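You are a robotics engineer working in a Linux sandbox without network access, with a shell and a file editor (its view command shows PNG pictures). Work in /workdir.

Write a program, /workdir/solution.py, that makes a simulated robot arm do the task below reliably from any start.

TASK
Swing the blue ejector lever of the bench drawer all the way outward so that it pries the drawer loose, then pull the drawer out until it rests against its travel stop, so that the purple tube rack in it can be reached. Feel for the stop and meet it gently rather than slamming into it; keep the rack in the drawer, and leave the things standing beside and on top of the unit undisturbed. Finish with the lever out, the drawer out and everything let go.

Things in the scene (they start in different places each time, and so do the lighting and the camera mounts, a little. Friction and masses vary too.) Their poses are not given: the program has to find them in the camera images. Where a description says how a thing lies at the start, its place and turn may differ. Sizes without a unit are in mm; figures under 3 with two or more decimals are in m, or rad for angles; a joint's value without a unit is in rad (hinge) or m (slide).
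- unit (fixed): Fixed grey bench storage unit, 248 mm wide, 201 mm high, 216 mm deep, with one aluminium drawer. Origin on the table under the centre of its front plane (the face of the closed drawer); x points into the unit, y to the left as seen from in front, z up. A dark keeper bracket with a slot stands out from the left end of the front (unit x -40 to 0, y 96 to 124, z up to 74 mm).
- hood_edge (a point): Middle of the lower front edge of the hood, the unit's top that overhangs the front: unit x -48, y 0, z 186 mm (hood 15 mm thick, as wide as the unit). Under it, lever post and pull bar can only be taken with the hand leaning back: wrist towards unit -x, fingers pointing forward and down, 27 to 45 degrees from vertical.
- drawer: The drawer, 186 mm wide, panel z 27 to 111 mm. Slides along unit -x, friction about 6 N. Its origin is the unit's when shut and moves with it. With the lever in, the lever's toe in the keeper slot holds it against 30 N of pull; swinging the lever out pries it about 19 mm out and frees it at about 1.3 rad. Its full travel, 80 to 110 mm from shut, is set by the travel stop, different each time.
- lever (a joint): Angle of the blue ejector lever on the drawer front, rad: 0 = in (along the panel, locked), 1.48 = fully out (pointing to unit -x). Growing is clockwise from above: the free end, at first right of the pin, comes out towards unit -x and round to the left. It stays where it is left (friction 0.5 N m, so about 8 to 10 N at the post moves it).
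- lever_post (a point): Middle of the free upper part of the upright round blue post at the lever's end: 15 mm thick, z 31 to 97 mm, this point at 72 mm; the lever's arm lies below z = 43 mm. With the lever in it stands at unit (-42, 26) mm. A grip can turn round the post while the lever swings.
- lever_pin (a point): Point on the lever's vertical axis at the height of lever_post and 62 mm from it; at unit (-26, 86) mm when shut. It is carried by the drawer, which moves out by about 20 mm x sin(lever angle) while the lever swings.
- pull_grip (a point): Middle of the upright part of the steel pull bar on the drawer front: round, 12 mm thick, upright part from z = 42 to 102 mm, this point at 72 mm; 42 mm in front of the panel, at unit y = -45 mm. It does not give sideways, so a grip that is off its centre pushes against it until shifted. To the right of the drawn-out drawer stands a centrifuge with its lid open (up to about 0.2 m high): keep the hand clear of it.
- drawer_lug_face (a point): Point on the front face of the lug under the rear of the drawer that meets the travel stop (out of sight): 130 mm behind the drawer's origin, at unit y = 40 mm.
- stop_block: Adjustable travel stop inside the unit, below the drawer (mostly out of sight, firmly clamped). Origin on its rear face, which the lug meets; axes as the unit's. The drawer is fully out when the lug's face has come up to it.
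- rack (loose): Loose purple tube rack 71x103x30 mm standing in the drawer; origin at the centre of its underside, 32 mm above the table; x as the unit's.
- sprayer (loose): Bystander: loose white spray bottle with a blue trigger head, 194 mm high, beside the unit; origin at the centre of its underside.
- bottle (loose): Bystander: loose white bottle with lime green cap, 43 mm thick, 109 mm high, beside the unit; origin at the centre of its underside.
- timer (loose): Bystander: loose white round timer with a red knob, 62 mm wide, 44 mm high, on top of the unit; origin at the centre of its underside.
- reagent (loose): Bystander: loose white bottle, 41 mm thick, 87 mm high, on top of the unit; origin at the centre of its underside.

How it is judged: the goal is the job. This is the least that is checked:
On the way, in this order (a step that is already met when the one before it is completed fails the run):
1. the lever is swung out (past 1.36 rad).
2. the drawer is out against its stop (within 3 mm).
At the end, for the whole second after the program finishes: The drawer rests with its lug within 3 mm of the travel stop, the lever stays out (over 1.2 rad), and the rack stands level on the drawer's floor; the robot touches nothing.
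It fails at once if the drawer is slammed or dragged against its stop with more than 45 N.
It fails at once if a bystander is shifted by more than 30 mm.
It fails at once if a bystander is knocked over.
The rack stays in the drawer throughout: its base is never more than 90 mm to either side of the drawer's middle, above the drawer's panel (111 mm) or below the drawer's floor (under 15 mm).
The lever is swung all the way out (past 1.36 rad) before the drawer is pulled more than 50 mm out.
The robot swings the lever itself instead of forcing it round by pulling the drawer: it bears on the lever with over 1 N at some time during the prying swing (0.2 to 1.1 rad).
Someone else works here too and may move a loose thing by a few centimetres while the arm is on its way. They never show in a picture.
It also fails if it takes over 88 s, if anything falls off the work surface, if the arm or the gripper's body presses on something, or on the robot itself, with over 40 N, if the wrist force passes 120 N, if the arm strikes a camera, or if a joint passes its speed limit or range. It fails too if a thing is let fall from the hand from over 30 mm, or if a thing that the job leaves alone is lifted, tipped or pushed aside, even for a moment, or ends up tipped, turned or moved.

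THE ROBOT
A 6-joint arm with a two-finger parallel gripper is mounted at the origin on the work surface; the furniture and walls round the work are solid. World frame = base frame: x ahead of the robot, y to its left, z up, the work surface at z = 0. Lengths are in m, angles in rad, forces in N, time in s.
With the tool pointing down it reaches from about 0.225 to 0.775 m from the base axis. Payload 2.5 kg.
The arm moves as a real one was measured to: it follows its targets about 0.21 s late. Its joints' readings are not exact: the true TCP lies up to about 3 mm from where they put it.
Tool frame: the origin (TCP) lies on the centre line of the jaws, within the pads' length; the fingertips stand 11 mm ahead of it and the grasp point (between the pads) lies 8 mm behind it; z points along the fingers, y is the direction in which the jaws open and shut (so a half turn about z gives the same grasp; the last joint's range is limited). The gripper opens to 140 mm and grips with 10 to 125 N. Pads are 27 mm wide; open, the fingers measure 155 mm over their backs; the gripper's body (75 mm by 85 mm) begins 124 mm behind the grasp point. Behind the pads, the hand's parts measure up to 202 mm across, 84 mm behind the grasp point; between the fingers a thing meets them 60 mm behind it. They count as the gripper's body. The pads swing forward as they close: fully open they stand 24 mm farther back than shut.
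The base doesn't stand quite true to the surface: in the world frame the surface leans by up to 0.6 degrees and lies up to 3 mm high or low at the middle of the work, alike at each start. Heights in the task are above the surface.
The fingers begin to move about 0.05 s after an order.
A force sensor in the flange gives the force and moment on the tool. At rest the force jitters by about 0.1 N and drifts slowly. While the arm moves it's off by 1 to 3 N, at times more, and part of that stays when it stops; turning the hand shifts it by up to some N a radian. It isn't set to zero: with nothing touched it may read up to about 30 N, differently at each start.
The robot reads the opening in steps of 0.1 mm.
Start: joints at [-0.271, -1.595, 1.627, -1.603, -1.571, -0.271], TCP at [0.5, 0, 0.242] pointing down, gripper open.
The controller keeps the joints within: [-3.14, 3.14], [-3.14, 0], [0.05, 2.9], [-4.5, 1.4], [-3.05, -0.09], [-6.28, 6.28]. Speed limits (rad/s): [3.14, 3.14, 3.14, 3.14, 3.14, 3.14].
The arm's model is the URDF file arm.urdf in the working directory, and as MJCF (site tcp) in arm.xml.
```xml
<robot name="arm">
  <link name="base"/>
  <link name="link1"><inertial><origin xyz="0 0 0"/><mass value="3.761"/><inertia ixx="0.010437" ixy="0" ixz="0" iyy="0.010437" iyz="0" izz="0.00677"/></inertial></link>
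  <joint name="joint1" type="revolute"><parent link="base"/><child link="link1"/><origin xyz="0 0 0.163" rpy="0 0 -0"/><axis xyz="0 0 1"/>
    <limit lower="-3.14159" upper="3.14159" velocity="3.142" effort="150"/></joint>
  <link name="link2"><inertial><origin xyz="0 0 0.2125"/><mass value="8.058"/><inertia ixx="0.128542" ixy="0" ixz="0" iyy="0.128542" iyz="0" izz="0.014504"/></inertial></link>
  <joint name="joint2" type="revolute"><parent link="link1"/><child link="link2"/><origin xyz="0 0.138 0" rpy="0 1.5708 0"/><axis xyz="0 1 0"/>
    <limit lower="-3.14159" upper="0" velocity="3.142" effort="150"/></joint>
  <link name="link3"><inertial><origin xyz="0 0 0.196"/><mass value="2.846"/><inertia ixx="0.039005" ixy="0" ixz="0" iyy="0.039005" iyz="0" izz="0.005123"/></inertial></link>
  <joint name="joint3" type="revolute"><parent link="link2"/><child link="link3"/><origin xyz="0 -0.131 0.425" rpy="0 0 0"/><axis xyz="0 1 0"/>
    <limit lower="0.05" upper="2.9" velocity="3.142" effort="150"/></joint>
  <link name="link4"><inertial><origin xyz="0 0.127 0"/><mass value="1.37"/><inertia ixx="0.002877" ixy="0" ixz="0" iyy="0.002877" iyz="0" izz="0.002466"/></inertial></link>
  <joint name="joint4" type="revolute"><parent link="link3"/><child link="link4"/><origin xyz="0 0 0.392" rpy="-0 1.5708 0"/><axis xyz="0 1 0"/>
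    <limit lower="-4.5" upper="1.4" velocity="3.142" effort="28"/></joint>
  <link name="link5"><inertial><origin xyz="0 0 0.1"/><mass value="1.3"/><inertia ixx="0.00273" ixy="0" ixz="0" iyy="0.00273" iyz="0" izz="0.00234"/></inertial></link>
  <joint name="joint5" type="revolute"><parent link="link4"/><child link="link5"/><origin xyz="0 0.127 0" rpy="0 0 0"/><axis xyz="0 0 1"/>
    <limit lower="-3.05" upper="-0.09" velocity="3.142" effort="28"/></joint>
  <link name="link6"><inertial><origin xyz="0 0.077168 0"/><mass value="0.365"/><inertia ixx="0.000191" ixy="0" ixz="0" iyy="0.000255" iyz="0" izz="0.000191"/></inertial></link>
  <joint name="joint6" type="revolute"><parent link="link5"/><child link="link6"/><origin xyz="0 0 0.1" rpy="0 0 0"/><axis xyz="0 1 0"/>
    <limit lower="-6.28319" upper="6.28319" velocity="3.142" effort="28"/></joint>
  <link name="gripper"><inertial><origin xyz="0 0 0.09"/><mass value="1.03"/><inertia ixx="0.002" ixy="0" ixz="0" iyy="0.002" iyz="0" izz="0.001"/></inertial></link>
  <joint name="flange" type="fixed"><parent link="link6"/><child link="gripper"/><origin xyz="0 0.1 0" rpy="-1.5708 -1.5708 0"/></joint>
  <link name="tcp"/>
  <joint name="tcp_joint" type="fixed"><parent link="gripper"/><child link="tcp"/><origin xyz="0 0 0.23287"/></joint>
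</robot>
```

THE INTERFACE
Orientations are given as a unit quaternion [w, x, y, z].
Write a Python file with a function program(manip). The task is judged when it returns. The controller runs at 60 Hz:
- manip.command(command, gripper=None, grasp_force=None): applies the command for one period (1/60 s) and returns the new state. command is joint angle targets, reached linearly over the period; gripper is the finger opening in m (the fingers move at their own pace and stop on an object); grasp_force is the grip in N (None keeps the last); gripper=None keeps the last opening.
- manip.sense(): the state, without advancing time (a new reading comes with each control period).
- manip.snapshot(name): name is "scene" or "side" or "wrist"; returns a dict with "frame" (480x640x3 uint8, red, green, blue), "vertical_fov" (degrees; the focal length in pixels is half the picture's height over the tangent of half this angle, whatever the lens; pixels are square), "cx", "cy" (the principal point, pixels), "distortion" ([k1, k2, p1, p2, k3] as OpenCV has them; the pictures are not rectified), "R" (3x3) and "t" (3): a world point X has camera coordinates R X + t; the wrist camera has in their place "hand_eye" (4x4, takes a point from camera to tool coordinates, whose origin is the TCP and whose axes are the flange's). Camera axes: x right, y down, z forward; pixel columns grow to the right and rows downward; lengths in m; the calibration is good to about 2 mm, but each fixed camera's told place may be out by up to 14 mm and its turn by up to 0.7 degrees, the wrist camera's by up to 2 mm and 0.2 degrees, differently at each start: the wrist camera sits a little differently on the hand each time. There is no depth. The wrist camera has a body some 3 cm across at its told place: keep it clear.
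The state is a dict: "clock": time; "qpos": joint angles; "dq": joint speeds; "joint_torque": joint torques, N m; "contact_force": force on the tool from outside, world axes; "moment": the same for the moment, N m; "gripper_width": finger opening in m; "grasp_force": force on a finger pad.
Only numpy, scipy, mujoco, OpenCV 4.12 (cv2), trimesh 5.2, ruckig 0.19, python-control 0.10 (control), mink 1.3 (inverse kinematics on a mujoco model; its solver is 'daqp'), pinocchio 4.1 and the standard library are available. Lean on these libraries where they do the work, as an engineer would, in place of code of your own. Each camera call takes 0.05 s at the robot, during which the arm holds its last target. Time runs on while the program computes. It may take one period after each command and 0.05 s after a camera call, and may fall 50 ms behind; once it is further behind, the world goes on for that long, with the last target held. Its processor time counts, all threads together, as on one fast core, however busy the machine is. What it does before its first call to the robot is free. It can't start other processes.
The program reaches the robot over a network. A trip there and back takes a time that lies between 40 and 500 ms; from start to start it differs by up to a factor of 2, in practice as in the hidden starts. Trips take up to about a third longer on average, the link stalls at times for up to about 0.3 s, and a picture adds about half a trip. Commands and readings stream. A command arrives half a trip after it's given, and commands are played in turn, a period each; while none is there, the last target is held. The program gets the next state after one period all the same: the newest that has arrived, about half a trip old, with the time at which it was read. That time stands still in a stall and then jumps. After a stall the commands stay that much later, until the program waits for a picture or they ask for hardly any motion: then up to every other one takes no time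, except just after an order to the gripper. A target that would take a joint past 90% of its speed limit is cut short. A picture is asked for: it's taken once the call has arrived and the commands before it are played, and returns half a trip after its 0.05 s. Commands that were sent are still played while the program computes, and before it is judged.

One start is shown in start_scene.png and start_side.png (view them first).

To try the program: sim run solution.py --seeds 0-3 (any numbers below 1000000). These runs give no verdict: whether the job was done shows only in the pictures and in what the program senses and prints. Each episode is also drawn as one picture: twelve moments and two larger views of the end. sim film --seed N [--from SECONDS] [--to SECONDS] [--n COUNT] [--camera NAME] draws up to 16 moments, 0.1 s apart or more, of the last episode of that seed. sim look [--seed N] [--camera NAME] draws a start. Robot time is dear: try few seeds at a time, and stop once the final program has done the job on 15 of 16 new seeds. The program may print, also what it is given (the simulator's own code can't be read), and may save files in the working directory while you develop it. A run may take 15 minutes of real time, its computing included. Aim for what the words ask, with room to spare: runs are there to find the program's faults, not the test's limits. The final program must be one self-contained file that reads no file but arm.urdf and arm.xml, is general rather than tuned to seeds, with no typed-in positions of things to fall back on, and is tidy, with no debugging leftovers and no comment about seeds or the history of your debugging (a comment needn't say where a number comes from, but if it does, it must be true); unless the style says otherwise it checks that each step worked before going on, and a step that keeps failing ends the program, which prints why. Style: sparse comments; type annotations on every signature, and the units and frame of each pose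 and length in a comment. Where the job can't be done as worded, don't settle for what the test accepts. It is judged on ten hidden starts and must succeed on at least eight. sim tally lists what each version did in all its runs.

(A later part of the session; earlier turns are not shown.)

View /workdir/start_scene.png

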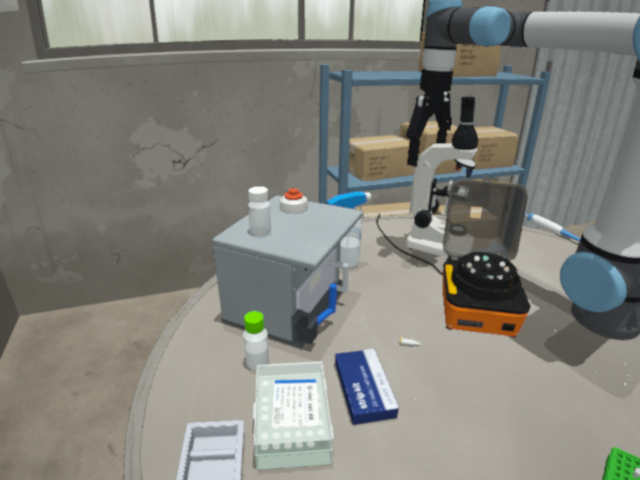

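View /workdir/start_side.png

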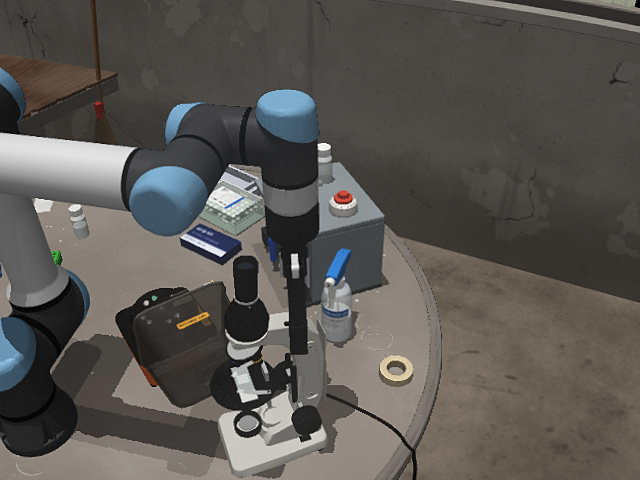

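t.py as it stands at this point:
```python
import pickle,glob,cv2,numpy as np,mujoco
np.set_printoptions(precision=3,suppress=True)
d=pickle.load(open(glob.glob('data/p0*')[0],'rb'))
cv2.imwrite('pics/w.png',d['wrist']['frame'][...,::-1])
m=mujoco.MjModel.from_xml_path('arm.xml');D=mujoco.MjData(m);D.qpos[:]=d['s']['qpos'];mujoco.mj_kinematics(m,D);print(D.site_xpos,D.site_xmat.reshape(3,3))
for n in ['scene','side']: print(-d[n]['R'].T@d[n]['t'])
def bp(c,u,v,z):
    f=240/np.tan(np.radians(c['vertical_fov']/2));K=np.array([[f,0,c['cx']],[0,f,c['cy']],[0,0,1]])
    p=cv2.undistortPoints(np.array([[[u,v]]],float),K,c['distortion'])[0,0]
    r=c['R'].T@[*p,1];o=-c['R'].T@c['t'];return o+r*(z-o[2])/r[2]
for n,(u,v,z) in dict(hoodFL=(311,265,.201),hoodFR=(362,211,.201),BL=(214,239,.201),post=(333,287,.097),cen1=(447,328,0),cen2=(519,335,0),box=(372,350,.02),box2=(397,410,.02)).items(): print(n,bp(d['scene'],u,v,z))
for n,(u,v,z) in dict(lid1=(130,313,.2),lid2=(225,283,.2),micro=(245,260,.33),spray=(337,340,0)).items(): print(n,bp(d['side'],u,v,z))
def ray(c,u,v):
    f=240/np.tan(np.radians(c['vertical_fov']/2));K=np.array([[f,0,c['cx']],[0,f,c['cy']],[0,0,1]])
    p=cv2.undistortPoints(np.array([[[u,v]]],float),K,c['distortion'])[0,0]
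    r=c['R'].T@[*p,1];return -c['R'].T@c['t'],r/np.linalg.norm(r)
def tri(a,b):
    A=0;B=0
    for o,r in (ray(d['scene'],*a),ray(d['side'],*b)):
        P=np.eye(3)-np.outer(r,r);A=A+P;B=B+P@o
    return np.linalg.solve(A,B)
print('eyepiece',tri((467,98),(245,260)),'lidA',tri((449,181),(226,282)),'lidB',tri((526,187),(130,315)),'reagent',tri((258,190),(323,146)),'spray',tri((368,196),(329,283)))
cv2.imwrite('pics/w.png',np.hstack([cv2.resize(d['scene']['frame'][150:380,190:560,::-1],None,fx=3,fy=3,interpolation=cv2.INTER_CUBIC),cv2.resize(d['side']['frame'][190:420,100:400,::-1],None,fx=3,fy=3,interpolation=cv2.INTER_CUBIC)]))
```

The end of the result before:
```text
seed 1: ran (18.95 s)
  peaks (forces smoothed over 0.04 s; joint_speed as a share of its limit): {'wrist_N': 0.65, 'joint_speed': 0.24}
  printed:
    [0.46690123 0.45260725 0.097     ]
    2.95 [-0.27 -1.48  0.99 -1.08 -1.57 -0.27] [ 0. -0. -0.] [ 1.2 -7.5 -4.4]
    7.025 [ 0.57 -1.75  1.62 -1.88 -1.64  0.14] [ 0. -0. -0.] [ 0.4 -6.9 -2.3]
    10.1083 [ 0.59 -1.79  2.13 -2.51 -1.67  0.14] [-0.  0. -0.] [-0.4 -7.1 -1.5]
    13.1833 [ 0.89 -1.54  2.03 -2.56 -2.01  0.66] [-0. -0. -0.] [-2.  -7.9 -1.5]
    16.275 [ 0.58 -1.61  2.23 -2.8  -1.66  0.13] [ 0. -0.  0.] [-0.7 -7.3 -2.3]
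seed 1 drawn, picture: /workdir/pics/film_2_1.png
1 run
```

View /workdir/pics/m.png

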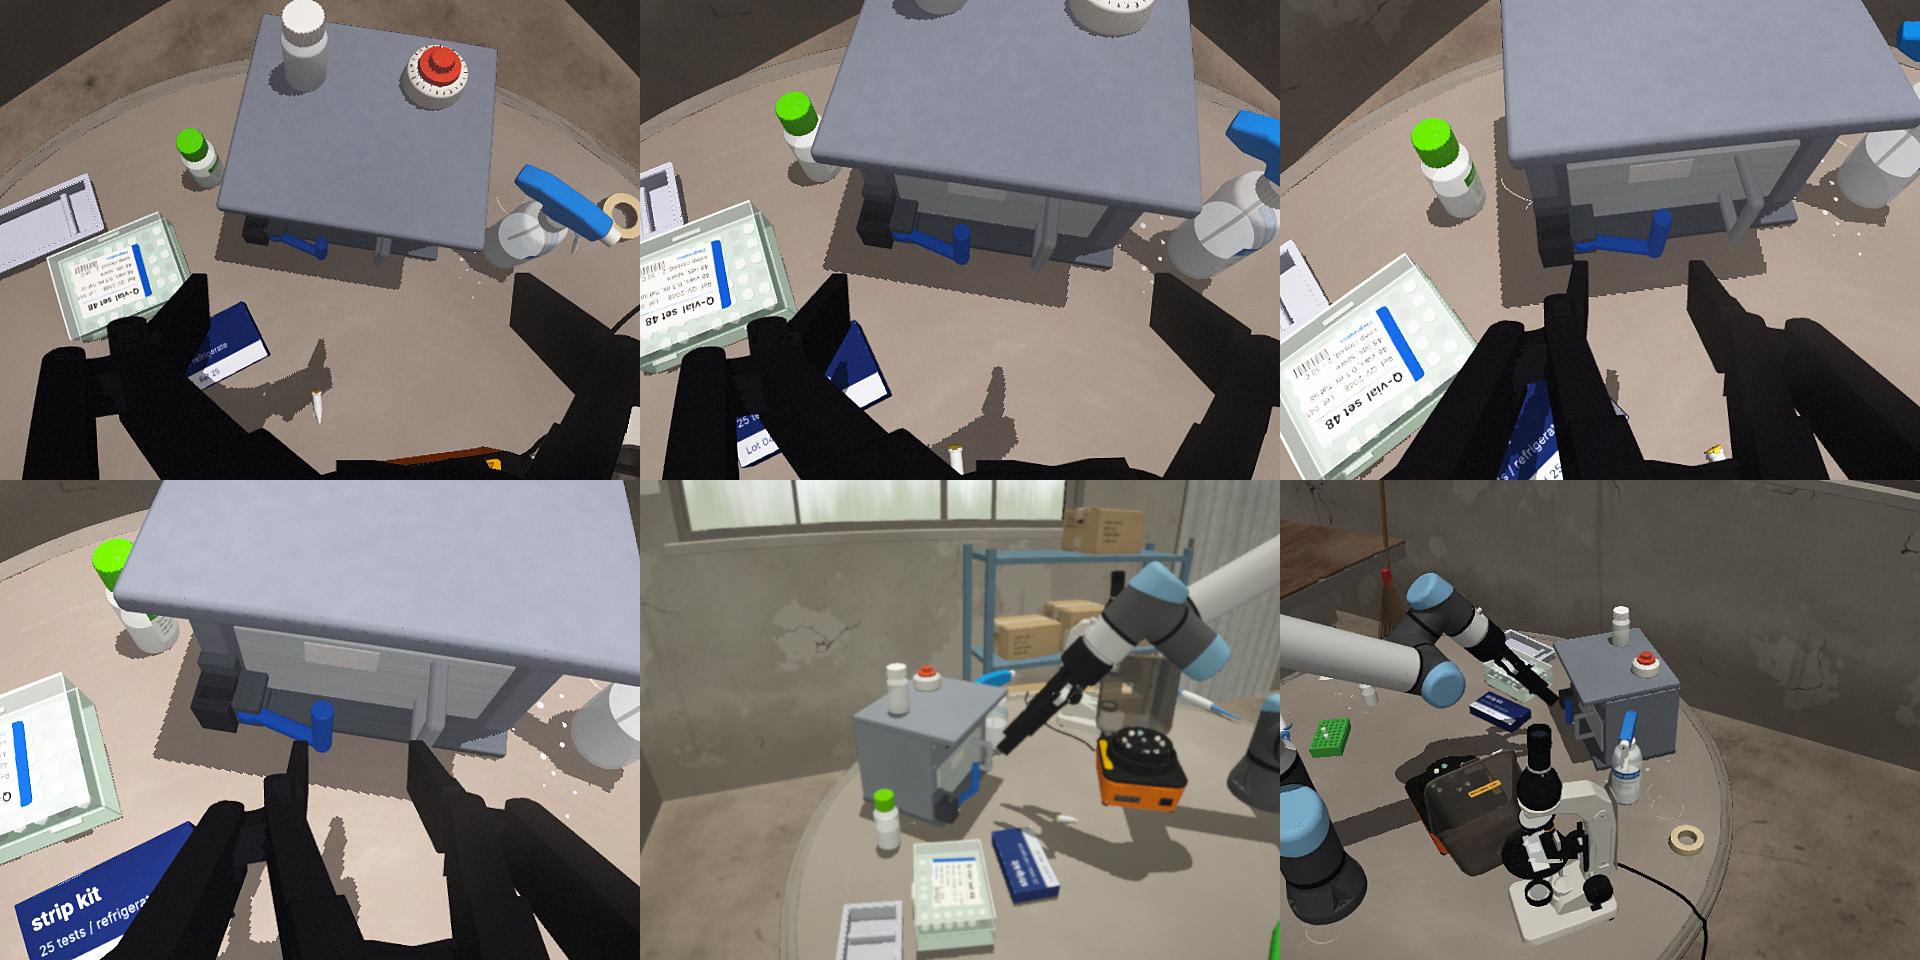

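```bash
cd /workdir; python -c "
import pickle,glob,cv2,numpy as np
d=pickle.load(open(sorted(glob.glob('data/p1*'))[-1],'rb'))
cv2.imwrite('pics/m.png',cv2.resize(d['w'][3]['frame'][50:320,90:600,::-1],None,fx=3.5,fy=3.5,interpolation=cv2.INTER_CUBIC))
L=d['log'];t=np.array([s['clock'] for q,s in L]);q=np.array([q for q,s in L]);qm=np.array([s['qpos'] for q,s in L])
for k in range(10,45,2): print(k,np.abs(q[:150,2]-qm[k:150+k,2]).max().round(4),end='; ')
print(np.diff(t)[:200].round(3))
F=np.array([s['contact_force'] for q,s in L]);print(F[::15].round(1))
"
```

View /workdir/pics/m.png

```text
10 0.223; 12 0.2005; 14 0.1781; 16 0.1544; 18 0.1297; 20 0.104; 22 0.0778; 24 0.0512; 26 0.0245; 28 0.018; 30 0.0419; 32 0.0669; 34 0.0926; 36 0.1179; 38 0.1432; 40 0.1684; 42 0.193; 44 0.2174; [0.017 0.025 0.017 0.017 0.008 0.017 0.017 0.025 0.017 0.008 0.017 0.017
 0.025 0.017 0.017 0.008 0.008 0.033 0.017 0.017 0.008 0.025 0.017 0.017
 0.017 0.017 0.017 0.017 0.008 0.025 0.017 0.017 0.017 0.008 0.025 0.008
 0.017 0.017 0.017 0.025 0.017 0.008 0.025 0.017 0.008 0.017 0.017 0.017
 0.025 0.008 0.025 0.017 0.017 0.008 0.025 0.008 0.017 0.017 0.017 0.017
 0.025 0.008 0.025 0.017 0.017 0.017 0.017 0.008 0.017 0.017 0.025 0.017
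 0.017 0.008 0.008 0.025 0.025 0.008 0.017 0.017 0.025 0.008 0.025 0.008
 0.017 0.017 0.025 0.017 0.017 0.008 0.025 0.017 0.017 0.008 0.017 0.025
 0.017 0.017 0.017 0.017 0.017 0.008 0.025 0.017 0.017 0.017 0.017 0.
 0.033 0.008 0.025 0.017 0.008 0.025 0.008 0.017 0.017 0.008 0.025 0.017
 0.017 0.017 0.025 0.017 0.017 0.017 0.008 0.017 0.025 0.008 0.017 0.017
 0.025 0.008 0.025 0.008 0.025 0.017 0.008 0.025 0.008 0.025 0.017 0.017
 0.008 0.017 0.008 0.025 0.008 0.017 0.025 0.017 0.025 0.017 0.017 0.017
 0.008 0.017 0.45  0.008 0.017 0.025 0.017 0.008 0.017 0.025 0.017 0.017
 0.017 0.008 0.008 0.017 0.033 0.017 0.017 0.017 0.008 0.017 0.025 0.017
 0.008 0.025 0.017 0.008 0.025 0.008 0.025 0.017 0.017 0.008 0.008 0.025
 0.017 0.025 0.008 0.025 0.017 0.008 0.017 0.017]
[[ 1.1 -8.2 -3.5]
 [ 1.2 -8.3 -3.4]
 [ 1.  -8.  -4.3]
 [ 0.4 -8.3 -4.5]
 [ 1.3 -8.2 -2.8]
 [ 0.8 -7.6 -3.6]
 [ 1.3 -6.9 -2.6]
 [ 1.7 -8.  -3.8]
 [ 1.5 -7.5 -3.9]
 [ 1.2 -7.6 -4.2]
 [ 1.2 -7.6 -4.1]
 [ 1.2 -7.6 -4.3]
 [ 1.3 -7.6 -4.3]
 [ 0.6 -8.1 -3.9]
 [ 1.5 -9.6 -3.9]
 [ 1.6 -7.3 -2.4]
 [ 2.4 -8.1 -1.6]
 [ 0.5 -8.6 -1.5]
 [ 1.7 -5.7 -4.5]
 [ 0.6 -8.1 -2.5]
 [ 1.  -4.8 -3.2]
 [-0.8 -7.7 -2.4]
 [ 0.5 -6.5 -2. ]
 [ 0.4 -7.1 -2.7]
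 [ 0.6 -7.1 -2.3]
 [ 0.6 -6.9 -2.5]
 [ 0.6 -7.  -2.4]
 [ 0.5 -7.3 -2. ]
 [ 0.9 -6.9 -1.2]
 [ 0.8 -7.1 -1.4]
 [-0.3 -7.4 -3.4]
 [-1.1 -6.9 -3.3]
 [-0.2 -7.6 -2.4]
 [-0.4 -7.  -2.2]
 [ 0.2 -7.  -1.9]
 [-0.2 -7.4 -1.8]
 [ 0.  -7.3 -1.7]
 [-0.1 -6.9 -1.8]
 [ 0.1 -7.3 -1.8]
 [ 0.6 -7.5 -1.9]
 [-1.9 -7.7 -2.3]
 [-2.  -8.1 -0.7]
 [-0.4 -7.  -3.6]
 [-1.4 -8.4 -2.2]
 [-1.9 -7.8 -1.5]
 [-2.2 -7.9 -1.4]
 [-2.1 -7.9 -1.4]
 [-2.1 -7.9 -1.5]
 [-1.9 -7.7 -1.6]
 [-2.3 -7.  -1.3]
 [-1.8 -6.6 -2. ]
 [-0.6 -8.2 -2.3]
 [-0.4 -8.7 -2.1]
 [-0.6 -6.8 -2.8]
 [-0.4 -7.4 -2.2]
 [-0.8 -7.3 -2.6]
 [-0.8 -7.2 -2.5]]
```

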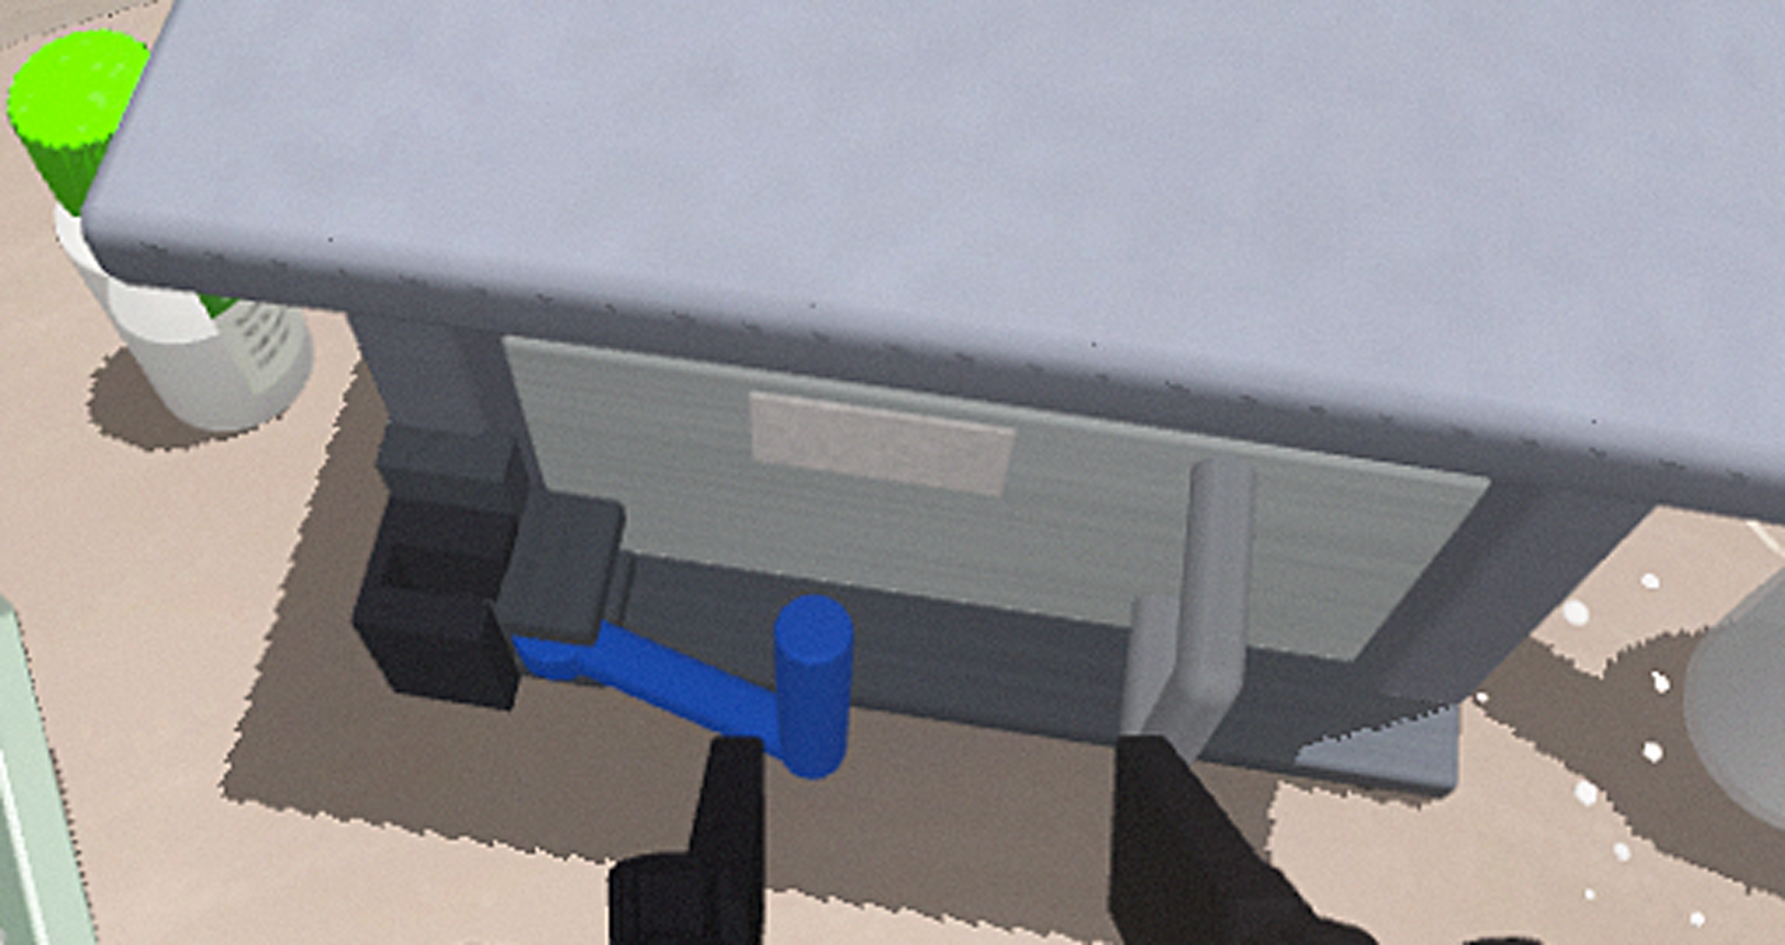

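```bash
cd /workdir; cat > part1.py <<'E'
"""Swing the drawer's ejector lever out, then pull the drawer gently against its travel stop.

Lengths are in m, angles in rad, forces in N, times in s. Poses are 4x4 matrices.
Frames: world (robot base), unit (x into the unit, y to the left, z up) and tool.
"""
from collections import deque
from collections.abc import Iterator
from itertools import combinations, product
from typing import Any

import cv2
import mink
import mujoco
import numpy as np
import ruckig
from scipy.ndimage import map_coordinates
from scipy.optimize import least_squares
from scipy.spatial.transform import Rotation

Array = np.ndarray

# The unit's geometry: m, unit frame, drawer shut. Boxes are (low corner, high corner).
HOOD = np.array([[-0.048, -0.124, 0.186], [0.216, 0.124, 0.201]])
BODY = np.array([[0.0, -0.124, 0.0], [0.216, 0.124, 0.186]])
KEEPER = np.array([[-0.040, 0.096, 0.0], [0.0, 0.124, 0.074]])
PANEL = np.array([[0.0, -0.093, 0.027], [0.002, 0.093, 0.111]])
EDGE_RADIUS = 0.003
POST = np.array([-0.042, 0.026, 0.072])
POST_RADIUS, POST_BOTTOM, POST_TOP = 0.0075, 0.031, 0.097
PIN = np.array([-0.026, 0.086, 0.072])
BAR = np.array([-0.042, -0.045, 0.072])
BAR_RADIUS, BAR_BOTTOM, BAR_TOP = 0.006, 0.042, 0.102
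PRY = 0.020
TRAVEL_MIN, TRAVEL_MAX = 0.080, 0.110
LEVER_OUT = 1.48  # rad

LEVER_HSV = ((105, 100, 35), (113, 255, 255))
UP = np.array([0.0, 0.0, 1.0])


class Failure(Exception):
    """A step that did not work."""


def placed(position: Array, yaw: float) -> Array:
    """Level pose at a position (m), turned by yaw (rad) about z."""
    pose = np.eye(4)
    pose[:2, :2] = [[np.cos(yaw), -np.sin(yaw)], [np.sin(yaw), np.cos(yaw)]]
    pose[:3, 3] = position
    return pose


def apply(pose: Array, points: Array) -> Array:
    """Points (m) taken from the pose's own frame to its parent's."""
    return points @ pose[:3, :3].T + pose[:3, 3]


def normalised(vectors: Array) -> Array:
    return vectors / np.linalg.norm(vectors, axis=-1, keepdims=True)


def post_at(angle: float) -> Array:
    """The lever post (m, unit frame) at a lever angle (rad), the pried drawer included."""
    return apply(placed(PIN - [PRY * np.sin(angle), 0, 0], -angle), POST - PIN)


# ---------------------------------------------------------------- vision


class View:
    """A calibrated picture. self.pose is the camera in the world (m)."""

    def __init__(self, shot: dict, tool: Array | None = None) -> None:
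        """tool: world pose (m) of the TCP, for a wrist picture."""
        if tool is None:
            self.pose = np.linalg.inv(np.vstack([np.c_[shot["R"], shot["t"]], [0, 0, 0, 1]]))
        else:
            self.pose = tool @ shot["hand_eye"]
        frame = np.ascontiguousarray(shot["frame"])
        self.size = np.array(frame.shape[1::-1])
        focal = self.size[1] / 2 / np.tan(np.radians(shot["vertical_fov"]) / 2)
        self.matrix = np.array([[focal, 0, shot["cx"]], [0, focal, shot["cy"]], [0, 0, 1]])
        self.distortion = np.asarray(shot["distortion"], float)
        self.blue = cv2.inRange(cv2.cvtColor(cv2.GaussianBlur(frame, (3, 3), 0), cv2.COLOR_RGB2HSV), *LEVER_HSV)
        self.log_colour = np.log(frame.astype(np.float32) + 20)
        self.gradients: dict[float, tuple[Array, Array]] = {}

    def project(self, points: Array) -> Array:
        """Pixels of world points (m)."""
        local = apply(np.linalg.inv(self.pose), points)
        flat = np.clip(local[..., :2] / np.maximum(local[..., 2:], 1e-3), -1.1, 1.1)
        rays = np.c_[flat.reshape(-1, 2), np.ones(flat.size // 2)]
        pixels = cv2.projectPoints(rays, np.zeros(3), np.zeros(3), self.matrix, self.distortion)[0]
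        return pixels.reshape(flat.shape)

    def point_at_height(self, pixel: Array, height: float) -> Array | None:
        """World point (m) at which a pixel's ray comes down to a height (m)."""
        flat = cv2.undistortPoints(np.array([[pixel]], float), self.matrix, self.distortion)[0, 0]
        ray, eye = self.pose[:3, :3] @ [*flat, 1], self.pose[:3, 3]
        return eye + ray * (height - eye[2]) / ray[2] if ray[2] < 0 else None

    def inside(self, pixels: Array) -> Array:
        return np.all((pixels > 3) & (pixels < self.size - 4), axis=-1)

    def contrast(self, pixels: Array, normals: Array, blur: float) -> Array:
        """Strength of edges with the given normals at the pixels; blur is in pixels."""
        if blur not in self.gradients:
            smooth = cv2.GaussianBlur(self.log_colour, (0, 0), blur)
            self.gradients[blur] = tuple(cv2.Sobel(smooth, -1, a, 1 - a, scale=blur / 8) for a in (1, 0))
        flat = pixels.reshape(-1, pixels.shape[-2], 2).astype(np.float32)
        du, dv = (cv2.remap(g, flat, None, cv2.INTER_LINEAR).reshape(*pixels.shape[:-1], 3)
                  for g in self.gradients[blur])
        across = np.linalg.norm(du * normals[..., :1] + dv * normals[..., 1:], axis=-1)
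        along = np.linalg.norm(dv * normals[..., :1] - du * normals[..., 1:], axis=-1)
        return np.maximum(across - along, 0)

    def blue_share(self, points: Array) -> float:
        """Share of the world points (m) that show the lever's colour."""
        return float(map_coordinates(self.blue, self.project(points).T[::-1], order=0).mean() / 255)


def box_edges(box: Array, eye: Array, outline_only: bool, step: float) -> Iterator[tuple[Array, Array]]:
    """Points every step (m) on a rounded box's edges as seen from eye, and their direction (m, unit frame)."""
    for (i, j), sides in product(combinations(range(3), 2), product((0, 1), repeat=2)):
        k = 3 - i - j
        points = np.zeros((int((box[1, k] - box[0, k]) / step), 3))
        points[:, k] = np.linspace(box[0, k], box[1, k], len(points) + 2)[1:-1]
        outward, facing = np.zeros(3), 0
        for axis, side in zip((i, j), sides):
            points[:, axis] = box[side, axis]
            outward[axis] = 2 * side - 1
            facing += int((eye[axis] - box[side, axis]) * outward[axis] > 0)
        direction = np.eye(3)[k]
        if len(points) and facing == 1:
            normal = normalised(np.cross(direction, eye - points[0]))
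            yield points + EDGE_RADIUS * (normal * np.sign(normal @ outward) - outward), direction
        elif len(points) and facing == 2 and not outline_only:
            yield points, direction


def rod_edges(centre: Array, radius: float, heights: Array, eye: Array) -> Iterator[tuple[Array, Array]]:
    """Both outlines of an upright rod as seen from eye, and their direction (m, unit frame)."""
    normal = normalised(np.cross(UP, eye - centre))
    for side in (-radius, radius):
        yield centre + side * normal + np.outer(heights - centre[2], UP), UP


def hidden(points: Array, eye: Array) -> Array:
    """Which points the unit itself hides from eye (m, unit frame)."""
    result = np.zeros(len(points), bool)
    for box in (HOOD, BODY, KEEPER):
        core = box + [[0.0025], [-0.0025]]
        crossings = (core[:, None] - points) / (eye - points + 1e-12)
        enter, leave = crossings.min(0).max(1), crossings.max(0).min(1)
        result |= (enter < leave) & (leave > 0)
    return result


def visible_edges(view: View, unit: Array, close: bool) -> tuple[Array, Array]:
    """Edge points (m, unit frame) in view for a world pose of the unit, and their normals in the picture."""
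    eye = apply(np.linalg.inv(unit), view.pose[:3, 3])
    if close:
        edges = [*box_edges(HOOD, eye, True, 0.008), *box_edges(BODY, eye, True, 0.010),
                 *rod_edges(POST, POST_RADIUS, np.linspace(0.050, POST_TOP - 0.003, 20), eye),
                 *rod_edges(BAR, BAR_RADIUS, np.linspace(BAR_BOTTOM + 0.01, BAR_TOP - 0.006, 10), eye)]
        towards = normalised((eye - POST) * [1, 1, 0])
        for turn in np.linspace(-1, 1, 9):
            rim = placed(np.zeros(3), turn)[:3, :3] @ towards
            edges.append((np.array([[*(POST - POST_RADIUS * rim)[:2], POST_TOP]]), np.cross(UP, rim)))
    else:
        edges = [*box_edges(HOOD, eye, False, 0.015), *box_edges(BODY, eye, False, 0.015)]
    points = np.vstack([p for p, _ in edges])
    directions = np.vstack([np.tile(d, (len(p), 1)) for p, d in edges])
    pixels = view.project(apply(unit, points))
    keep = view.inside(pixels) & ~hidden(points, eye)
    if not keep.any():
        return points[keep], pixels[keep]
    tangents = normalised(view.project(apply(unit, (points + 1e-3 * directions)[keep])) - pixels[keep])
    return points[keep], tangents[:, ::-1] * [1, -1]


def match_unit(view: View, guesses: list[Array], reach: float, step: float, close: bool) -> tuple[float, Array]:
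    """Best edge score and world pose of the unit within reach (m) of any guessed pose, on a grid of step (m)."""
    span = np.arange(-reach, reach + step / 2, step)
    shifts = np.array([[x, y, 0] for x in span for y in span])
    best = (0.0, guesses[0])
    for guess in guesses:
        points, normals = visible_edges(view, guess, close)
        if len(points) < 40:
            continue
        pixels = view.project(apply(guess, points) + shifts[:, None])
        scores = np.minimum(view.contrast(pixels, normals, 2.0) / 0.06, 1).mean(1)
        if scores.max() > best[0]:
            best = (float(scores.max()), placed(shifts[scores.argmax()], 0) @ guess)
    return best


def turned_about_post(unit: Array, turns: Array) -> list[Array]:
    """World poses of the unit, turned about its lever post by each of turns (rad)."""
    return [unit @ placed(POST, turn) @ placed(-POST, 0) for turn in turns]


def find_unit(view: View) -> tuple[float, Array]:
    """Edge score and rough world pose (m) of the unit, trying each blue upright in a fixed view as its post."""
    best = (0.0, np.eye(4))
    count, labels, stats, _ = cv2.connectedComponentsWithStats(view.blue)
    for label in range(1, count):
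        if stats[label, cv2.CC_STAT_AREA] < 40:
            continue
        rows, columns = np.nonzero(labels == label)
        top = view.point_at_height(np.array([columns[rows < rows.min() + 4].mean(), rows.min() + 1]), POST_TOP)
        if top is None or not 0.25 < np.hypot(*top[:2]) < 0.9:
            continue
        if view.blue_share(top - np.outer(np.linspace(0.005, 0.05, 10), UP)) < 0.6:
            continue
        facing_robot = placed(top - POST_TOP * UP, np.arctan2(top[1], top[0])) @ placed(-POST * [1, 1, 0], 0)
        found = match_unit(view, turned_about_post(facing_robot, np.arange(-1.2, 1.2, 0.03)), 0.018, 0.006, False)
        best = max(best, found, key=lambda match: match[0])
    return best


def refine_unit(views: list[View], unit: Array) -> tuple[float, Array]:
    """Share of edge points matched, and the unit's world pose (m) fitted to the edges in wrist views."""
    share = 0.0
    for reach in (8, 5, 3, 2):
        offsets = np.arange(-reach, reach + 0.1, 0.25)
        matches, total = [], 0
        for view in views:
            points, normals = visible_edges(view, unit, True)
            if not len(points):
                continue
            pixels = view.project(apply(unit, points))
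            profile = view.contrast(pixels + offsets[:, None, None] * normals, normals, 1.0)
            peak = (profile * np.exp(-0.5 * (offsets[:, None] / reach) ** 2)).argmax(0)
            good = (profile.max(0) > 0.02) & (peak > 0) & (peak < len(offsets) - 1)
            total += len(points)
            if good.any():
                matches.append((view, points[good], normals[good], (pixels + offsets[peak, None] * normals)[good]))
        if sum(len(match[1]) for match in matches) < 40:
            return 0.0, unit

        def misfit(change: Array) -> Array:
            """Pixels of misfit after a shift (m, unit frame) and a turn (rad)."""
            pose = unit @ placed(change[:3], change[3])
            return np.concatenate([((v.project(apply(pose, p)) - seen) * n).sum(1) for v, p, n, seen in matches])

        fit = least_squares(misfit, np.zeros(4), loss="cauchy", f_scale=reach / 3, x_scale=1e-3, max_nfev=15)
        unit = unit @ placed(fit.x[:3], fit.x[3])
        share = float((np.abs(fit.fun) < 1.5).sum() / total)
    return share, unit
E
cat > t3.py <<'E'
import pickle,glob,time,sys
from part1 import *
np.set_printoptions(precision=4,suppress=True)
def pr(u): return np.r_[u[:3,3],np.arctan2(u[1,0],u[0,0])]
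def draw(shot,v,u,close,s=2):
    im=cv2.resize(shot['frame'][...,::-1],None,fx=s,fy=s,interpolation=cv2.INTER_CUBIC)
    p,n=visible_edges(v,u,close)
    for x in v.project(apply(u,p)): cv2.circle(im,tuple(np.round((x+.5)*s-.5).astype(int)),1,(0,0,255),-1)
    return im
if __name__=='__main__':
    d=pickle.load(open(sorted(glob.glob('data/p1*'))[-1],'rb'))
    t=time.process_time();v=View(d['scene']);sc,u=find_unit(v);print(sc,pr(u),time.process_time()-t)
    ims=[draw(d['scene'],v,u,False)]
    W=[View(w,w['T']) for w in d['w']]
    t=time.process_time();sc,u=match_unit(W[0],turned_about_post(u,np.arange(-.12,.121,.02)),.04,.004,True);print(sc,pr(u),time.process_time()-t)
    for idx in ([0],[0,1],[0,1,2],[0,1,2,3],[1],[2],[3],[1,3],[0,1,2,3]):
        t=time.process_time();sc,u=refine_unit([W[i] for i in idx],u);print(idx,sc,pr(u),time.process_time()-t)
    ims+=[draw(d['w'][i],W[i],u,True) for i in (0,2,3)]
    cv2.imwrite('pics/m.png',np.vstack([np.hstack([ims[0][200:900,100:1200],ims[1][:700,100:1200]]),np.hstack([i[:700,180:] for i in ims[2:]])]))
    for i in range(1,13):
        s=dict(d['scene']);s['frame']=cv2.imread(f'pics/look_{i}.png')[...,::-1];sc,u=find_unit(View(s));print(i,sc,pr(u))
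E
python t3.py
```

View /workdir/pics/m.png

```text
0.5766140061539633 [ 0.5198  0.431  -0.      0.2298] 0.608184837
0.709240458277144 [ 0.5124  0.4248 -0.      0.2698] 0.4292452950000003
[0] 0.7789473684210526 [ 0.5162  0.4261 -0.005   0.2529] 0.038159414999999974
[0, 1] 0.7994579945799458 [ 0.5154  0.4254 -0.0061  0.2524] 0.05198860000000005
[0, 1, 2] 0.7992700729927007 [ 0.5145  0.425  -0.0052  0.2556] 0.0691916069999996
[0, 1, 2, 3] 0.7914285714285715 [ 0.5147  0.425  -0.0051  0.2541] 0.08215975199999992
[1] 0.7921348314606742 [ 0.5146  0.4252 -0.0057  0.2542] 0.024652139000000073
[2] 0.7247191011235955 [ 0.5135  0.4247 -0.0033  0.2545] 0.027775221000000183
[3] 0.7124183006535948 [ 0.5146  0.4246 -0.0042  0.2522] 0.026137800000000322
[1, 3] 0.7552870090634441 [ 0.5147  0.425  -0.0052  0.2531] 0.04318356699999981
[0, 1, 2, 3] 0.7942857142857143 [ 0.5147  0.425  -0.0051  0.254 ] 0.074735349
1 0.5757783356314745 [ 0.5198  0.431  -0.      0.2298]
2 0.5550618125472024 [ 0.5485  0.3271 -0.      0.273 ]
3 0.5299587028519414 [ 0.5069  0.4458 -0.      0.2754]
4 0.6070263586357965 [ 0.509   0.3494 -0.      0.4607]
5 0.5841323309743227 [ 0.4795  0.3856 -0.      0.3089]
6 0.5334907008109395 [ 0.4628  0.3789 -0.      0.406 ]
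7 0.5612832838219854 [ 0.5223  0.3992 -0.      0.3371]
8 0.5458830081847286 [ 0.5215  0.4167 -0.      0.4905]
9 0.5754915921479714 [ 0.5505  0.4507 -0.      0.5825]
10 0.4918147747445082 [ 0.5179  0.4019 -0.      0.2584]
11 0.5323730834903556 [ 0.4949  0.3295 -0.      0.1309]
12 0.5785363112213368 [ 0.5417  0.4023 -0.      0.6015]
```

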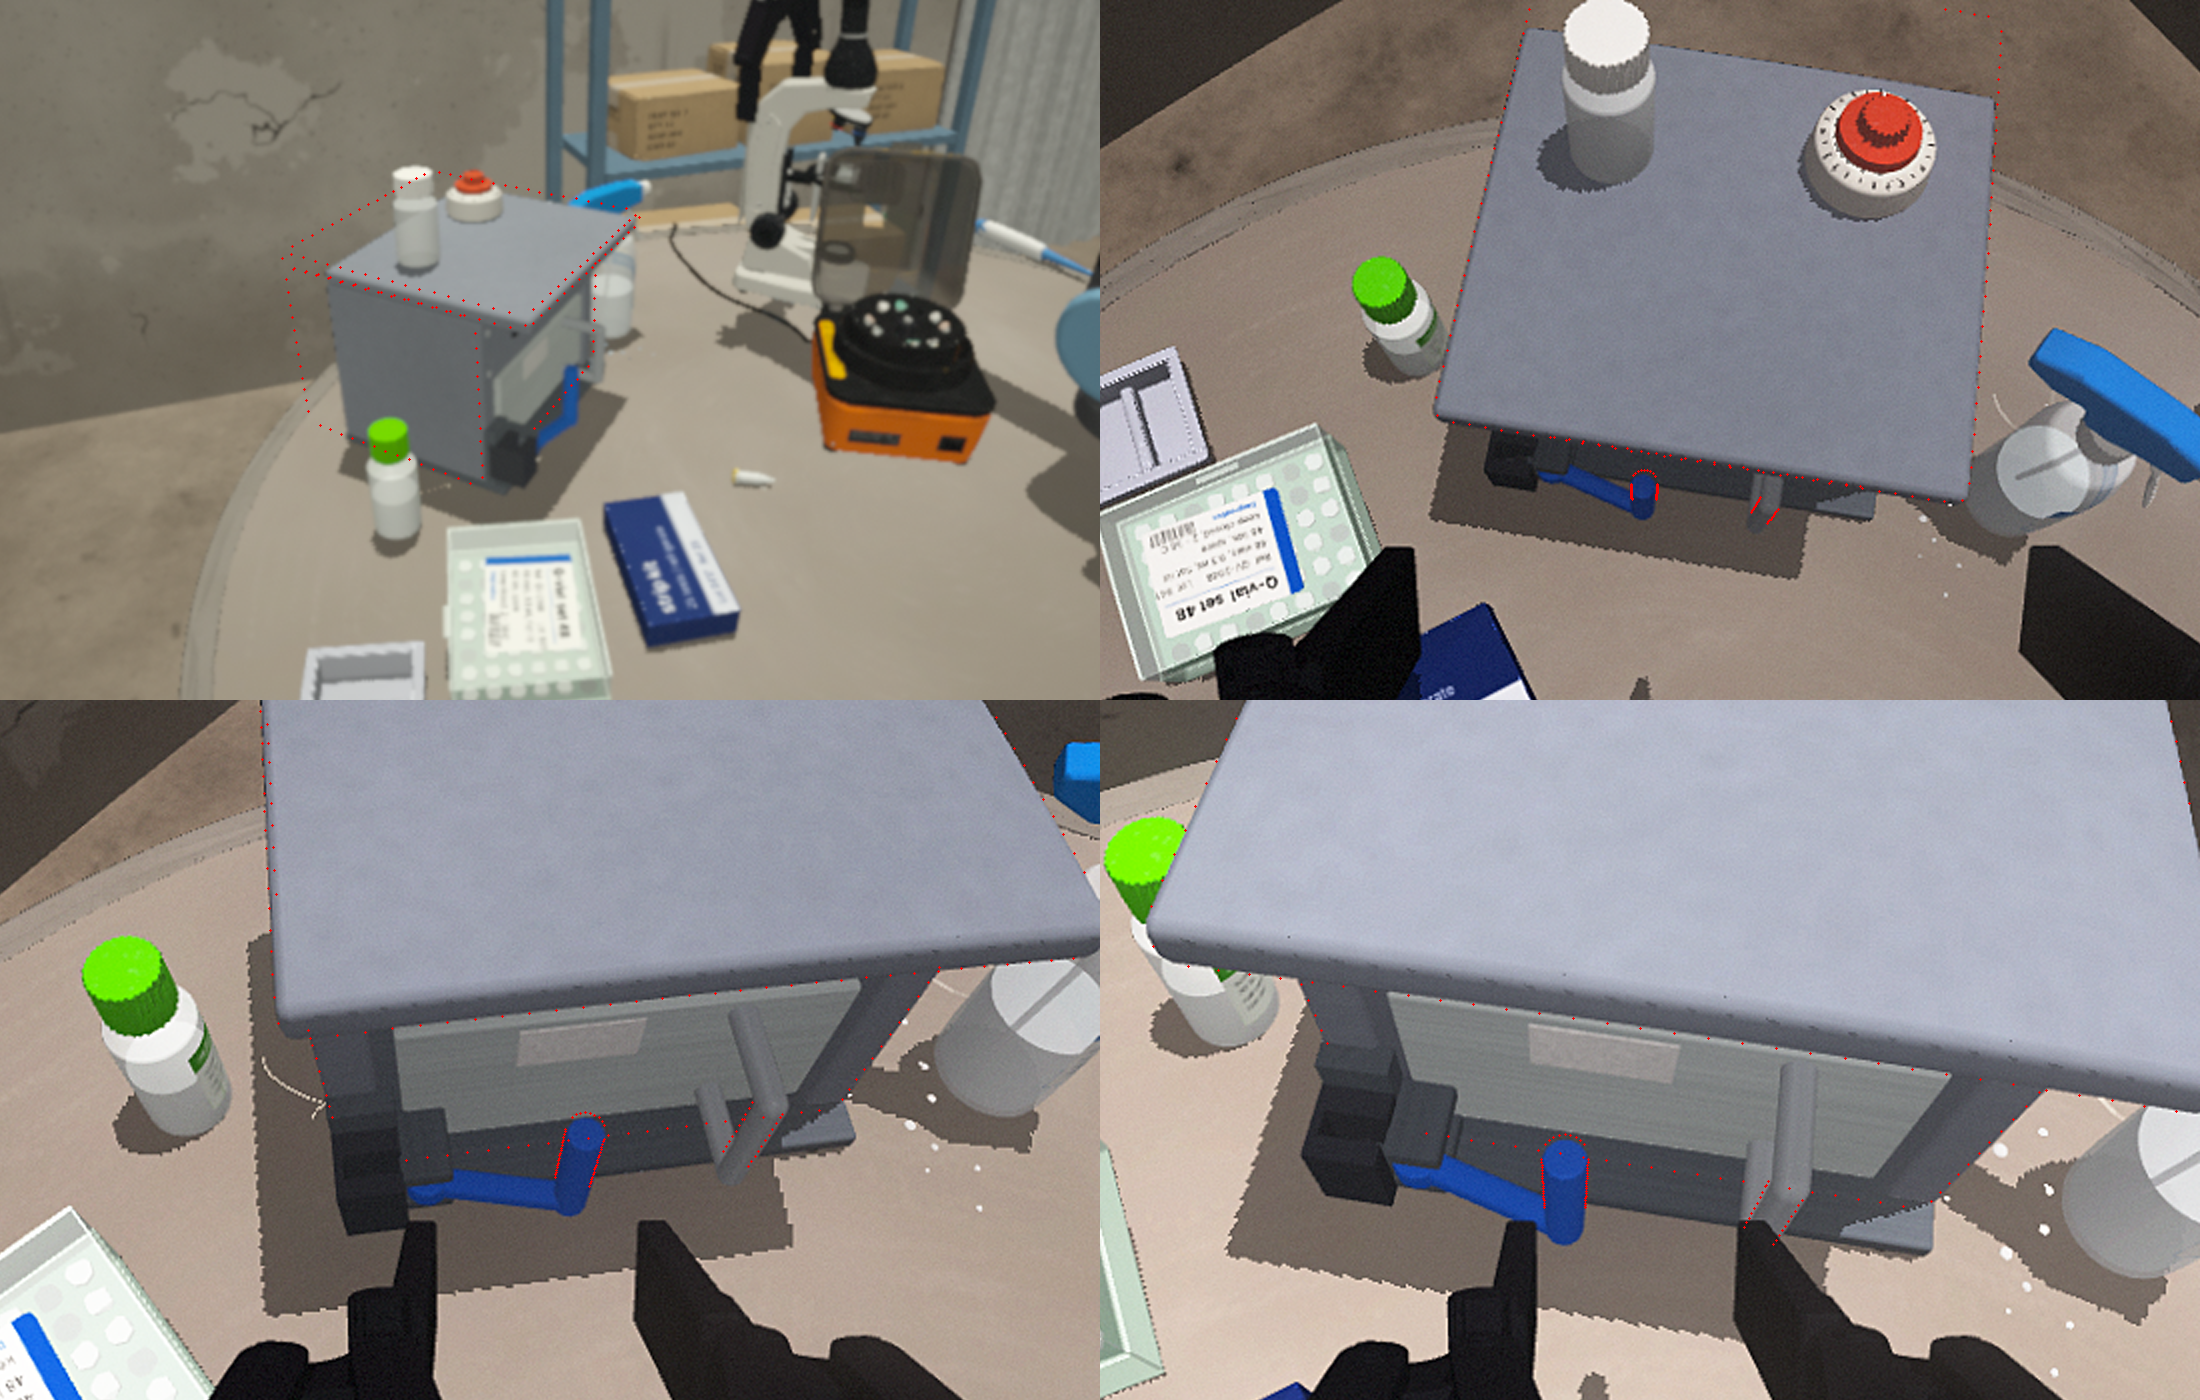

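```bash
cd /workdir; sed -i 's/\[0.216, 0.124/[0.168, 0.124/' part1.py; python t3.py; cat > t4.py <<'E'
from t3 import *
d=pickle.load(open(sorted(glob.glob('data/p1*'))[-1],'rb'))
a=cv2.resize(d['scene']['frame'][160:350,430:580,::-1],None,fx=5,fy=5,interpolation=cv2.INTER_CUBIC)
b=cv2.resize(d['side']['frame'][240:430,100:280,::-1],None,fx=5,fy=5,interpolation=cv2.INTER_CUBIC)
cv2.imwrite('pics/w.png',np.hstack([a,b]))
E
python t4.py
```

View /workdir/pics/w.png

```text
0.7377178673622462 [ 0.5147  0.4278 -0.      0.2898] 0.5470046819999999
0.7263121973567982 [ 0.5101  0.4259 -0.      0.2498] 0.4861501869999998
[0] 0.8333333333333334 [ 0.518   0.4264 -0.013   0.2506] 0.041037184999999976
[0, 1] 0.7700258397932817 [ 0.5156  0.4254 -0.007   0.2496] 0.05747948199999975
[0, 1, 2] 0.7752212389380531 [ 0.5144  0.425  -0.0054  0.2564] 0.07641117899999994
[0, 1, 2, 3] 0.7618384401114207 [ 0.5146  0.425  -0.0051  0.2542] 0.08223830199999993
[1] 0.8033707865168539 [ 0.5147  0.4252 -0.0058  0.2541] 0.024198688999999884
[2] 0.7247191011235955 [ 0.5136  0.4247 -0.0035  0.2543] 0.028486790999999734
[3] 0.7189542483660131 [ 0.5146  0.4246 -0.0043  0.2523] 0.025834810000000097
[1, 3] 0.7552870090634441 [ 0.5148  0.425  -0.0052  0.2534] 0.04343727700000022
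[0, 1, 2, 3] 0.7618384401114207 [ 0.5146  0.425  -0.0051  0.2542] 0.07873857000000006
1 0.7373446872698941 [ 0.5147  0.4278 -0.      0.2898]
2 0.6865307335066531 [ 0.5485  0.3271 -0.      0.273 ]
3 0.7167086749064568 [ 0.5125  0.4324 -0.      0.2454]
4 0.7752268573268379 [ 0.509   0.3494 -0.      0.4607]
5 0.6926314190799858 [ 0.4741  0.3825 -0.      0.3689]
6 0.651643575327893 [ 0.4628  0.3789 -0.      0.406 ]
7 0.6458890219792711 [ 0.5166  0.3946 -0.      0.3671]
8 0.5957680918674144 [ 0.5215  0.4167 -0.      0.4905]
9 0.6483956411311196 [ 0.5505  0.4507 -0.      0.5825]
10 0.6702583649394992 [ 0.5179  0.4019 -0.      0.2584]
11 0.6603042516974245 [ 0.4949  0.3295 -0.      0.1309]
12 0.7240366389256971 [ 0.5415  0.3933 -0.      0.6615]
```

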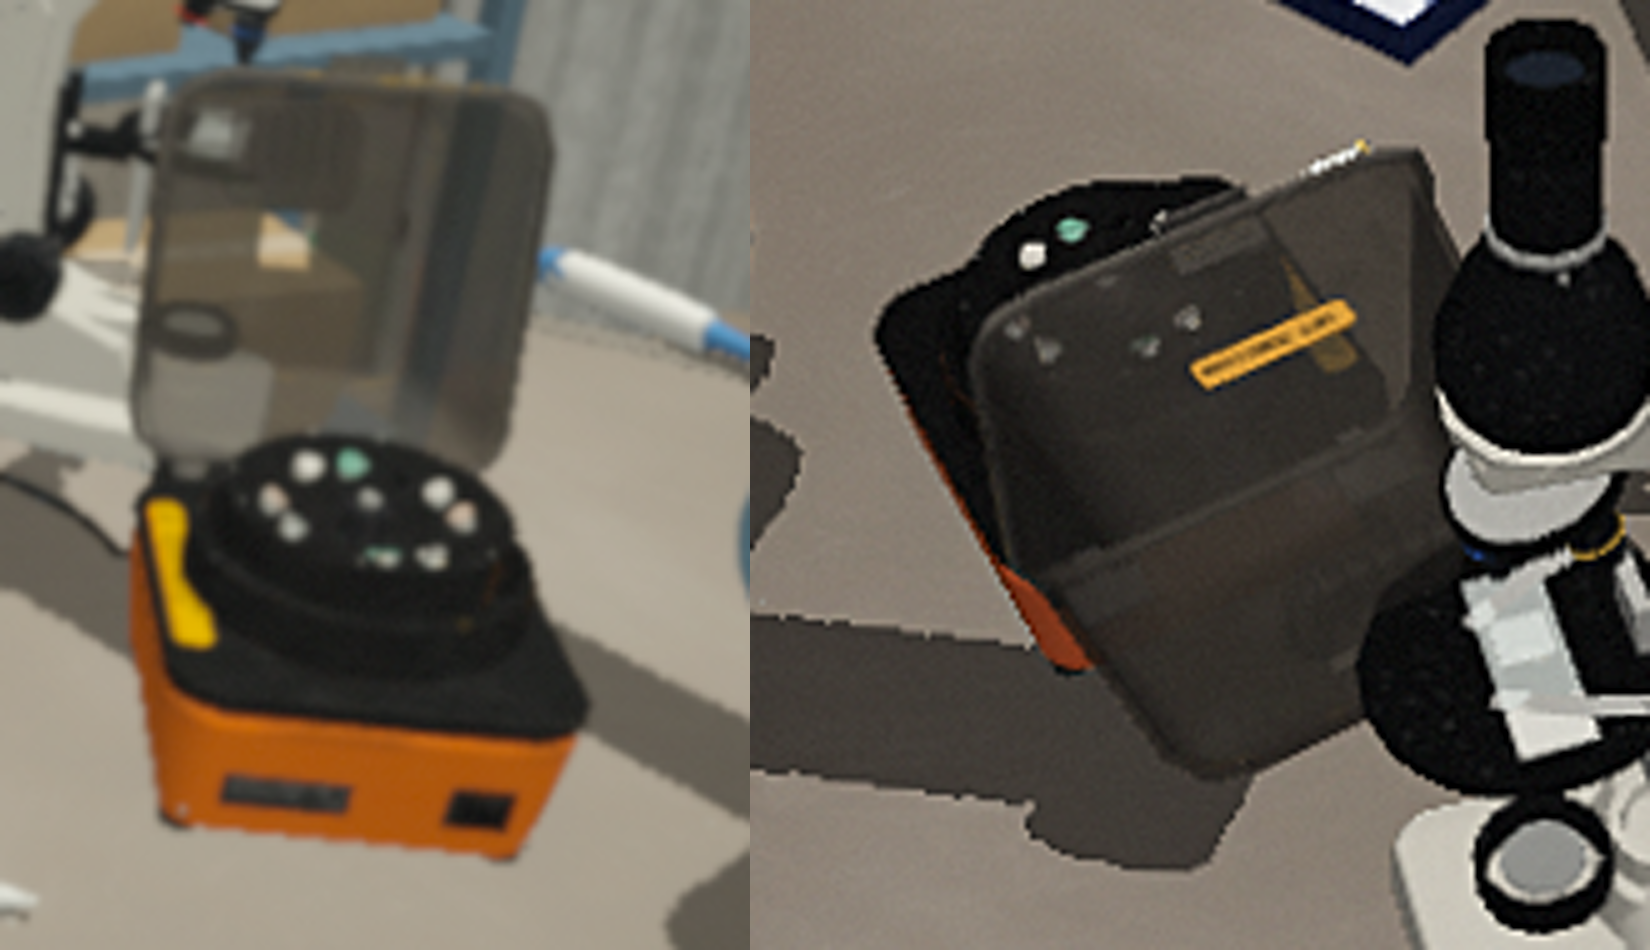

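```bash
cd /workdir; cat >> t4.py <<'E'
A,B=View(d['scene']),View(d['side'])
def tri(a,b):
    M=0;r_=0
    for v,p in ((A,np.array(a)/5+[430,160]),(B,(np.array(b)-[750,0])/5+[100,240])):
        o=v.pose[:3,3];r=normalised(v.point_at_height(p,0)-o);P=np.eye(3)-np.outer(r,r);M=M+P;r_=r_+P@o
    return np.linalg.solve(M,r_)
print('lidL',tri((175,90),(1415,155)),'lidR',tri((545,100),(985,325)),'green',tri((352,463),(1072,230)),'front',tri((585,720),(880,320)))
for p,z in (((170,820),0),((510,855),0),((170,690),.065),((140,500),.065)):print(A.point_at_height(np.array(p)/5+[430,160],z))
E
python t4.py
```

```text
lidL [0.3822 0.101  0.2345] lidR [0.2457 0.0193 0.242 ] green [0.2422 0.1868 0.1313] front [0.1386 0.207  0.0664]
[0.267  0.2831 0.    ]
[0.1502 0.2161 0.    ]
[0.2751 0.2909 0.065 ]
[0.3473 0.1608 0.065 ]
```

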